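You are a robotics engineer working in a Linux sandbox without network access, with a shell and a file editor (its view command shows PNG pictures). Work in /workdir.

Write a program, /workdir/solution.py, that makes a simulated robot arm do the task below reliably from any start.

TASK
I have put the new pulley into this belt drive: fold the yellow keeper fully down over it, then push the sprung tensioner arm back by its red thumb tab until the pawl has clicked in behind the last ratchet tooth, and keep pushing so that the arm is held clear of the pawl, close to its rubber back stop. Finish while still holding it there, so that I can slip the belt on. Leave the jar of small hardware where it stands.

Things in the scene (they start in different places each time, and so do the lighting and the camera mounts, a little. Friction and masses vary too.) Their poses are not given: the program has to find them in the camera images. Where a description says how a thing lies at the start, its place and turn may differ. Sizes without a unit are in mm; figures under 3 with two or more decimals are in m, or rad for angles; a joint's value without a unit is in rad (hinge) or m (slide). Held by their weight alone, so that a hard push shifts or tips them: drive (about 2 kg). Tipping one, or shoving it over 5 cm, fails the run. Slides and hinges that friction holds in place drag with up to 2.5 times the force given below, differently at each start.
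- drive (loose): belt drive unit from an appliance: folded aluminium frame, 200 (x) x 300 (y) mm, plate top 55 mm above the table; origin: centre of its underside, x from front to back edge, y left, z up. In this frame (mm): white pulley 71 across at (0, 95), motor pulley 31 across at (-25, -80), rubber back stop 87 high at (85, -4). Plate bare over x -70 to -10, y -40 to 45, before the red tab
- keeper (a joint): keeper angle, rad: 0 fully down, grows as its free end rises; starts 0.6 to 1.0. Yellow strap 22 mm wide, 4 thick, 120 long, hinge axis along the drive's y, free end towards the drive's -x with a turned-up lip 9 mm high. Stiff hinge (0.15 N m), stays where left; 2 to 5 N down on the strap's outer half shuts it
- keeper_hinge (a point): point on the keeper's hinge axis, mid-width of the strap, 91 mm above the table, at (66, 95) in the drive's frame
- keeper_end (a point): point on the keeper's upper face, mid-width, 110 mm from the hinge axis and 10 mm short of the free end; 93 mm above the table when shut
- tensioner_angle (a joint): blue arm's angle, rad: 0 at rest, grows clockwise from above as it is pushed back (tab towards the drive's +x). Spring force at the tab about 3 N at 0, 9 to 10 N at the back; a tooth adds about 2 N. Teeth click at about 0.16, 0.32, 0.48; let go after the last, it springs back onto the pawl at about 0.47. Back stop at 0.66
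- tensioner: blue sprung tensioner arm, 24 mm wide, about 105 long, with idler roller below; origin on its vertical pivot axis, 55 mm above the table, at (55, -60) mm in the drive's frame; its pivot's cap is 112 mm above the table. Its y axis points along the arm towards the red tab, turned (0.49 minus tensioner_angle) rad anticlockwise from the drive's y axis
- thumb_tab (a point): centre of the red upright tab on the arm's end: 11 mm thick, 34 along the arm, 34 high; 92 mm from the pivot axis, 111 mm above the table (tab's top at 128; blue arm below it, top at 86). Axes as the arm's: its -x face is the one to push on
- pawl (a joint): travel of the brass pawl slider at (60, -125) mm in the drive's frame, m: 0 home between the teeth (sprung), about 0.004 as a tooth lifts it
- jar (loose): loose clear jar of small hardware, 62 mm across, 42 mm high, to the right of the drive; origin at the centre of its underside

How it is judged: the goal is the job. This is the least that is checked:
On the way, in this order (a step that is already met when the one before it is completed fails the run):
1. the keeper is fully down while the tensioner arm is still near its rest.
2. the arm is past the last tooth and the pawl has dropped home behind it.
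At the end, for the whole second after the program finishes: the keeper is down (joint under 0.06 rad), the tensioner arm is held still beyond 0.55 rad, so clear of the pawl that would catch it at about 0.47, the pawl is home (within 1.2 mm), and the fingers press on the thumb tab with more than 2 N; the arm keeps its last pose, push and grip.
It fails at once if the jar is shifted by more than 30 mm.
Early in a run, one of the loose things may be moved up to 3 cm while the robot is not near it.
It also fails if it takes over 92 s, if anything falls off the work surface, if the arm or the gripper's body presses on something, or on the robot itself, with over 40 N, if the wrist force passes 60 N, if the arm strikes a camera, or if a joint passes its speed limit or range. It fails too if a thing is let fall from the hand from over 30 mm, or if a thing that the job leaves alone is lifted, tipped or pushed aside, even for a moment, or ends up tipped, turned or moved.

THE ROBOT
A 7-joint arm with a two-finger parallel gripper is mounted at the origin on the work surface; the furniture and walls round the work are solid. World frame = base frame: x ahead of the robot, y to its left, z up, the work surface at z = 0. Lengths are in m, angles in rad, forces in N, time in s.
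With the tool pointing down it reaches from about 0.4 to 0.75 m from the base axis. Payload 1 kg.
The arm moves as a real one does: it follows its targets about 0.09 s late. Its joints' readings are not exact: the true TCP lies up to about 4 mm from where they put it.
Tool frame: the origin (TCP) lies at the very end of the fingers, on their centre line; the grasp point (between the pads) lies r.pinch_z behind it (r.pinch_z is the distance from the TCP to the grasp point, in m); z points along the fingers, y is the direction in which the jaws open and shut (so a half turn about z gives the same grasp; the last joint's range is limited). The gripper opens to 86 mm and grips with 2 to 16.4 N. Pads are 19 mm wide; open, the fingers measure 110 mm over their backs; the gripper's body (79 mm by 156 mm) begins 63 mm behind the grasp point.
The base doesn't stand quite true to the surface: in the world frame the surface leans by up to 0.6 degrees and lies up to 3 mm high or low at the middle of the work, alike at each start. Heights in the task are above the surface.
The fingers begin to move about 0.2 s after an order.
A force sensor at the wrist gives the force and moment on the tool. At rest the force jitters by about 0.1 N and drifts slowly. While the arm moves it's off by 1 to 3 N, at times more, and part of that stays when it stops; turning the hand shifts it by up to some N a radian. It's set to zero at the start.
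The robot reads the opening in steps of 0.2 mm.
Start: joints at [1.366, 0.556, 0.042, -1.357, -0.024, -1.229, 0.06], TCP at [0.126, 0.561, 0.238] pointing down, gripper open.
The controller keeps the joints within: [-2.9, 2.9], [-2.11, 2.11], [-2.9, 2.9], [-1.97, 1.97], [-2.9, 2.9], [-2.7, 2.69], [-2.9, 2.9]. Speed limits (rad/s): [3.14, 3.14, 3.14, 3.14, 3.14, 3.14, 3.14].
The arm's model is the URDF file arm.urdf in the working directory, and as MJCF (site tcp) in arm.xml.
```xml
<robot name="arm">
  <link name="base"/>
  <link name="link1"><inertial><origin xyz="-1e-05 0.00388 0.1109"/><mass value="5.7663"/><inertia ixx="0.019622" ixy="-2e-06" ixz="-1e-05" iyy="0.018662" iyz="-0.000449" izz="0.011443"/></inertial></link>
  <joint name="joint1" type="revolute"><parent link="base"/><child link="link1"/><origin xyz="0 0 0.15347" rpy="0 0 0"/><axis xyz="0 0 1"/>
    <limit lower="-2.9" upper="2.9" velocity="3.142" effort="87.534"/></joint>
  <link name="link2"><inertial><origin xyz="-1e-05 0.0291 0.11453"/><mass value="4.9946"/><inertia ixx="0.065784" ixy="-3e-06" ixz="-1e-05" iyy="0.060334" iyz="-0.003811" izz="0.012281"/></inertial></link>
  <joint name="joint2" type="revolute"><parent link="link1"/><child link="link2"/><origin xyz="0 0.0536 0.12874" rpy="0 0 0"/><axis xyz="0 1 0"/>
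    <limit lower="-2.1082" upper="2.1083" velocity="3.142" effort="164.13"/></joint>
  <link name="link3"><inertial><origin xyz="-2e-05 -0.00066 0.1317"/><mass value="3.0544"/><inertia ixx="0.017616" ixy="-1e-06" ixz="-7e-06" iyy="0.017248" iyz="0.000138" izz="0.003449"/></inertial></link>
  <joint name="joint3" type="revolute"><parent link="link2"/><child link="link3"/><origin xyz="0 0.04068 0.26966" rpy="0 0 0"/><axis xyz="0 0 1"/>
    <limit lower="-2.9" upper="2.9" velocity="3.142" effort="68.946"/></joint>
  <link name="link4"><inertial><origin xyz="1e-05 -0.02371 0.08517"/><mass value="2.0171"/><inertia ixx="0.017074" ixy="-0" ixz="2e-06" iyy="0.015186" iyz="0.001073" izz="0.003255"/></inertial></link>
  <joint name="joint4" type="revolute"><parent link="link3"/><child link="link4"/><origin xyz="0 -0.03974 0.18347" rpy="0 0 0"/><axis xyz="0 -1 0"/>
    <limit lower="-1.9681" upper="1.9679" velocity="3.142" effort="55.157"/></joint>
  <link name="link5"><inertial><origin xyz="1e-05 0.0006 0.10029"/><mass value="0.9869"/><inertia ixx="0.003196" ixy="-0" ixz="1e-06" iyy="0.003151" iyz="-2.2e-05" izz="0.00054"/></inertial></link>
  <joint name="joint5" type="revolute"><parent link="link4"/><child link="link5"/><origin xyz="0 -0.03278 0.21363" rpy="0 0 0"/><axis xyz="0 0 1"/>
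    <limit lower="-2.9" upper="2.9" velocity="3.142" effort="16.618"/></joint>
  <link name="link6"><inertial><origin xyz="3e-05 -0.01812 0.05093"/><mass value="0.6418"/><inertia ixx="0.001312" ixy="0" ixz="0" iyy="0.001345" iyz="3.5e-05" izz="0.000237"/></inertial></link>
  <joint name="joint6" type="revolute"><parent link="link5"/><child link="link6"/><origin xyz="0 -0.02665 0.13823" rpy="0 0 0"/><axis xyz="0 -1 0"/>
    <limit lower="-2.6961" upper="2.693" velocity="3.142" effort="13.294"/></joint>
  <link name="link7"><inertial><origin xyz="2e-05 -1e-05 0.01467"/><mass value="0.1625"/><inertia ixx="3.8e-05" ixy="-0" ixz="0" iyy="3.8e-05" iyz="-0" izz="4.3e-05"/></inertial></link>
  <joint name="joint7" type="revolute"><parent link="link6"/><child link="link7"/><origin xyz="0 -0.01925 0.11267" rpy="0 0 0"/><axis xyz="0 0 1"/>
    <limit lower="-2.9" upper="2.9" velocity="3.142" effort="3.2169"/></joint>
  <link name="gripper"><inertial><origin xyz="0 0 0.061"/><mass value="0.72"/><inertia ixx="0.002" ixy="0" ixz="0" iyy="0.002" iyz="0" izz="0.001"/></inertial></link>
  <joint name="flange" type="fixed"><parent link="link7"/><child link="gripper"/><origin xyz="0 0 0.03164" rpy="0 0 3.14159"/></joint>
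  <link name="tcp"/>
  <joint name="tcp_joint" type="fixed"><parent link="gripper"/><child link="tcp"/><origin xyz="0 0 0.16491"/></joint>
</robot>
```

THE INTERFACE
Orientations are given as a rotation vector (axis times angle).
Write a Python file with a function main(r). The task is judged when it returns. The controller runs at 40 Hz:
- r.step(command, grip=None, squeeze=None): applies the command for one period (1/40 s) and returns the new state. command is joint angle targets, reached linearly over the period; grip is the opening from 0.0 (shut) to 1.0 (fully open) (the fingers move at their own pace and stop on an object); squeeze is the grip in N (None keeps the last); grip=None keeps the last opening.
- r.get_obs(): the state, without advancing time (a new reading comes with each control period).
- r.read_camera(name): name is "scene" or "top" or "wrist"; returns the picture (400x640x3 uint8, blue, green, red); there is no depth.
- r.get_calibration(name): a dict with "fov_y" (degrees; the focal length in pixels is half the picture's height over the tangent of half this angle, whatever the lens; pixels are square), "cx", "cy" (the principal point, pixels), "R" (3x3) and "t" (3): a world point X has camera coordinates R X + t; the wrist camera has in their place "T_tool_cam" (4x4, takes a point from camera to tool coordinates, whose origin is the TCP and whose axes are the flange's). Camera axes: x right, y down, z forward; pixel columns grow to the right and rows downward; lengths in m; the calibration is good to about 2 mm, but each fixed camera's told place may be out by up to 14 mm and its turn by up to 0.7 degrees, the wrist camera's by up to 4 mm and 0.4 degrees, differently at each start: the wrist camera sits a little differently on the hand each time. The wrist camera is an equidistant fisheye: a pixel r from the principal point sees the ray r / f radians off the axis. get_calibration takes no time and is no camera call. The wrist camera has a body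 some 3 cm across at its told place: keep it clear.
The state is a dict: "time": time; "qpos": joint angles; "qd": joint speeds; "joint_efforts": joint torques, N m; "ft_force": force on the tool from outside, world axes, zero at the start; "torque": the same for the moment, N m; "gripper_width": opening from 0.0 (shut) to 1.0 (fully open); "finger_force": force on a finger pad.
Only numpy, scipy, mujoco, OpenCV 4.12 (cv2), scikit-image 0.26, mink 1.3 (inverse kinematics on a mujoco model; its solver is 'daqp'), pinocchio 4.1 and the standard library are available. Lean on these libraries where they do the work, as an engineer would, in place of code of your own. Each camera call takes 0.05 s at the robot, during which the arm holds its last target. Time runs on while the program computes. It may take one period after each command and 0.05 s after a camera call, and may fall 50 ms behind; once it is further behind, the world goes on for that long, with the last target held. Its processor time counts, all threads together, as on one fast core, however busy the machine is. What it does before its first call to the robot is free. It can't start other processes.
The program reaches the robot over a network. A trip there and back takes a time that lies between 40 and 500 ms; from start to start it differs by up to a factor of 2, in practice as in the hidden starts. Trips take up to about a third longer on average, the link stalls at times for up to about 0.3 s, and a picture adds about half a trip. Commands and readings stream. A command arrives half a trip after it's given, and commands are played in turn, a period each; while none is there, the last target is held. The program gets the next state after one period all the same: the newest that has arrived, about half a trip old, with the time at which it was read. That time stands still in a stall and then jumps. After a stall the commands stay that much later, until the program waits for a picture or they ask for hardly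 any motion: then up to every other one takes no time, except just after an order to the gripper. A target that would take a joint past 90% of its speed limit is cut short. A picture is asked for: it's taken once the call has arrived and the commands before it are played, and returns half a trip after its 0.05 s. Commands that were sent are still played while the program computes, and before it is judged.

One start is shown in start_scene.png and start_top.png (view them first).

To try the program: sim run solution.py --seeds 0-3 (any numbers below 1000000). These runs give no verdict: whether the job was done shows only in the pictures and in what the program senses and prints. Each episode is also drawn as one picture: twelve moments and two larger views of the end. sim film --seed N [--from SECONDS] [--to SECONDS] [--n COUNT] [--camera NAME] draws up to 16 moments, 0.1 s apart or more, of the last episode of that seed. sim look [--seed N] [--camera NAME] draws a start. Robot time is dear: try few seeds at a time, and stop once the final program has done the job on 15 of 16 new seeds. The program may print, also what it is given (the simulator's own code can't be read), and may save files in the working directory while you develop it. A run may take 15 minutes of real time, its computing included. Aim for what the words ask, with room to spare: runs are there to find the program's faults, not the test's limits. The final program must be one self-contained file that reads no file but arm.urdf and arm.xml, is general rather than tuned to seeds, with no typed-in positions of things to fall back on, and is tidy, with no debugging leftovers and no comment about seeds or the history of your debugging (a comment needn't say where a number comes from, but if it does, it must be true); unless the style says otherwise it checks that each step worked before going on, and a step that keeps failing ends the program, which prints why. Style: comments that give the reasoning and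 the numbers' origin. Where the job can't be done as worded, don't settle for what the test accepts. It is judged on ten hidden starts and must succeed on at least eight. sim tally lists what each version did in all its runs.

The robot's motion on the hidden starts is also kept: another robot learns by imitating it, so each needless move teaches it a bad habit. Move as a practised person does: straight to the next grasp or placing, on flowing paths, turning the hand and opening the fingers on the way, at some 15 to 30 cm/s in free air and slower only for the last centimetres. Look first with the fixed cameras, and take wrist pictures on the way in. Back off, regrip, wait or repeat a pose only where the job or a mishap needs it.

View /workdir/start_scene.png

View /workdir/start_top.png

```bash
cd /workdir; ls -la; cat arm.xml; sim --help; nproc
```

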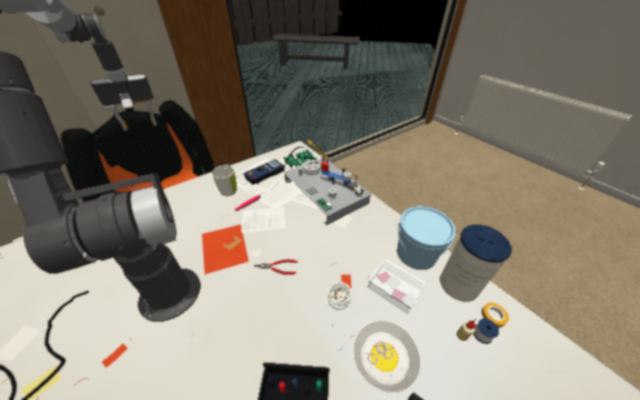

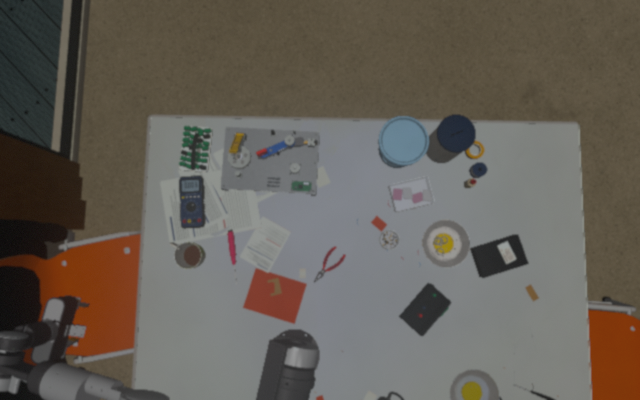

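```text
total 592
drwxr-xr-x  3 agent agent   4096 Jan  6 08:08 .
drwxr-xr-x 23 root  root    4096 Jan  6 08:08 ..
-rw-r--r--  1 agent agent   3485 Jan  1  1970 arm.urdf
-rw-r--r--  1 agent agent   2420 Jan  1  1970 arm.xml
drwxr-xr-x  2 agent agent   4096 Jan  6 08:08 pics
-rw-r--r--  1 agent agent 299998 Jan  1  1970 start_scene.png
-rw-r--r--  1 agent agent 278767 Jan  1  1970 start_top.png
<mujoco model="arm">
  <compiler angle="radian" eulerseq="XYZ"/>
  <worldbody>
    <body name="link1" pos="0 0 0.15347" euler="0 0 0">
      <joint name="joint1" axis="0 0 1" range="-2.9 2.9" armature="1.2"/>
      <inertial pos="-1e-05 0.00388 0.1109" mass="5.7663" fullinertia="0.019622 0.018662 0.011443 -2e-06 -1e-05 -0.000449"/>
      <body name="link2" pos="0 0.0536 0.12874" euler="0 0 0">
        <joint name="joint2" axis="0 1 0" range="-2.1082 2.1083" armature="2.99"/>
        <inertial pos="-1e-05 0.0291 0.11453" mass="4.9946" fullinertia="0.065784 0.060334 0.012281 -3e-06 -1e-05 -0.003811"/>
        <body name="link3" pos="0 0.04068 0.26966" euler="0 0 0">
          <joint name="joint3" axis="0 0 1" range="-2.9 2.9" armature="0.602"/>
          <inertial pos="-2e-05 -0.00066 0.1317" mass="3.0544" fullinertia="0.017616 0.017248 0.003449 -1e-06 -7e-06 0.000138"/>
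          <body name="link4" pos="0 -0.03974 0.18347" euler="0 0 0">
            <joint name="joint4" axis="0 -1 0" range="-1.9681 1.9679" armature="0.567"/>
            <inertial pos="1e-05 -0.02371 0.08517" mass="2.0171" fullinertia="0.017074 0.015186 0.003255 -0 2e-06 0.001073"/>
            <body name="link5" pos="0 -0.03278 0.21363" euler="0 0 0">
              <joint name="joint5" axis="0 0 1" range="-2.9 2.9" armature="0.107"/>
              <inertial pos="1e-05 0.0006 0.10029" mass="0.9869" fullinertia="0.003196 0.003151 0.00054 -0 1e-06 -2.2e-05"/>
              <body name="link6" pos="0 -0.02665 0.13823" euler="0 0 0">
                <joint name="joint6" axis="0 -1 0" range="-2.6961 2.693" armature="0.075"/>
                <inertial pos="3e-05 -0.01812 0.05093" mass="0.6418" fullinertia="0.001312 0.001345 0.000237 0 0 3.5e-05"/>
                <body name="link7" pos="0 -0.01925 0.11267" euler="0 0 0">
                  <joint name="joint7" axis="0 0 1" range="-2.9 2.9" armature="0.00458"/>
                  <inertial pos="2e-05 -1e-05 0.01467" mass="0.1625" fullinertia="3.8e-05 3.8e-05 4.3e-05 -0 0 -0"/>
                  <body name="gripper" pos="0 0 0.03164" euler="0 0 3.14159">
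                    <inertial pos="0 0 0.061" mass="0.72" diaginertia="0.002 0.002 0.001"/>
                    <site name="tcp" pos="0 0 0.16491"/>
                  </body>
                </body>
              </body>
            </body>
          </body>
        </body>
      </body>
    </body>
  </worldbody>
</mujoco>usage: sim [-h] {run,look,film,tally} ...

positional arguments:
  {run,look,film,tally}

options:
  -h, --help            show this help message and exit
4
```

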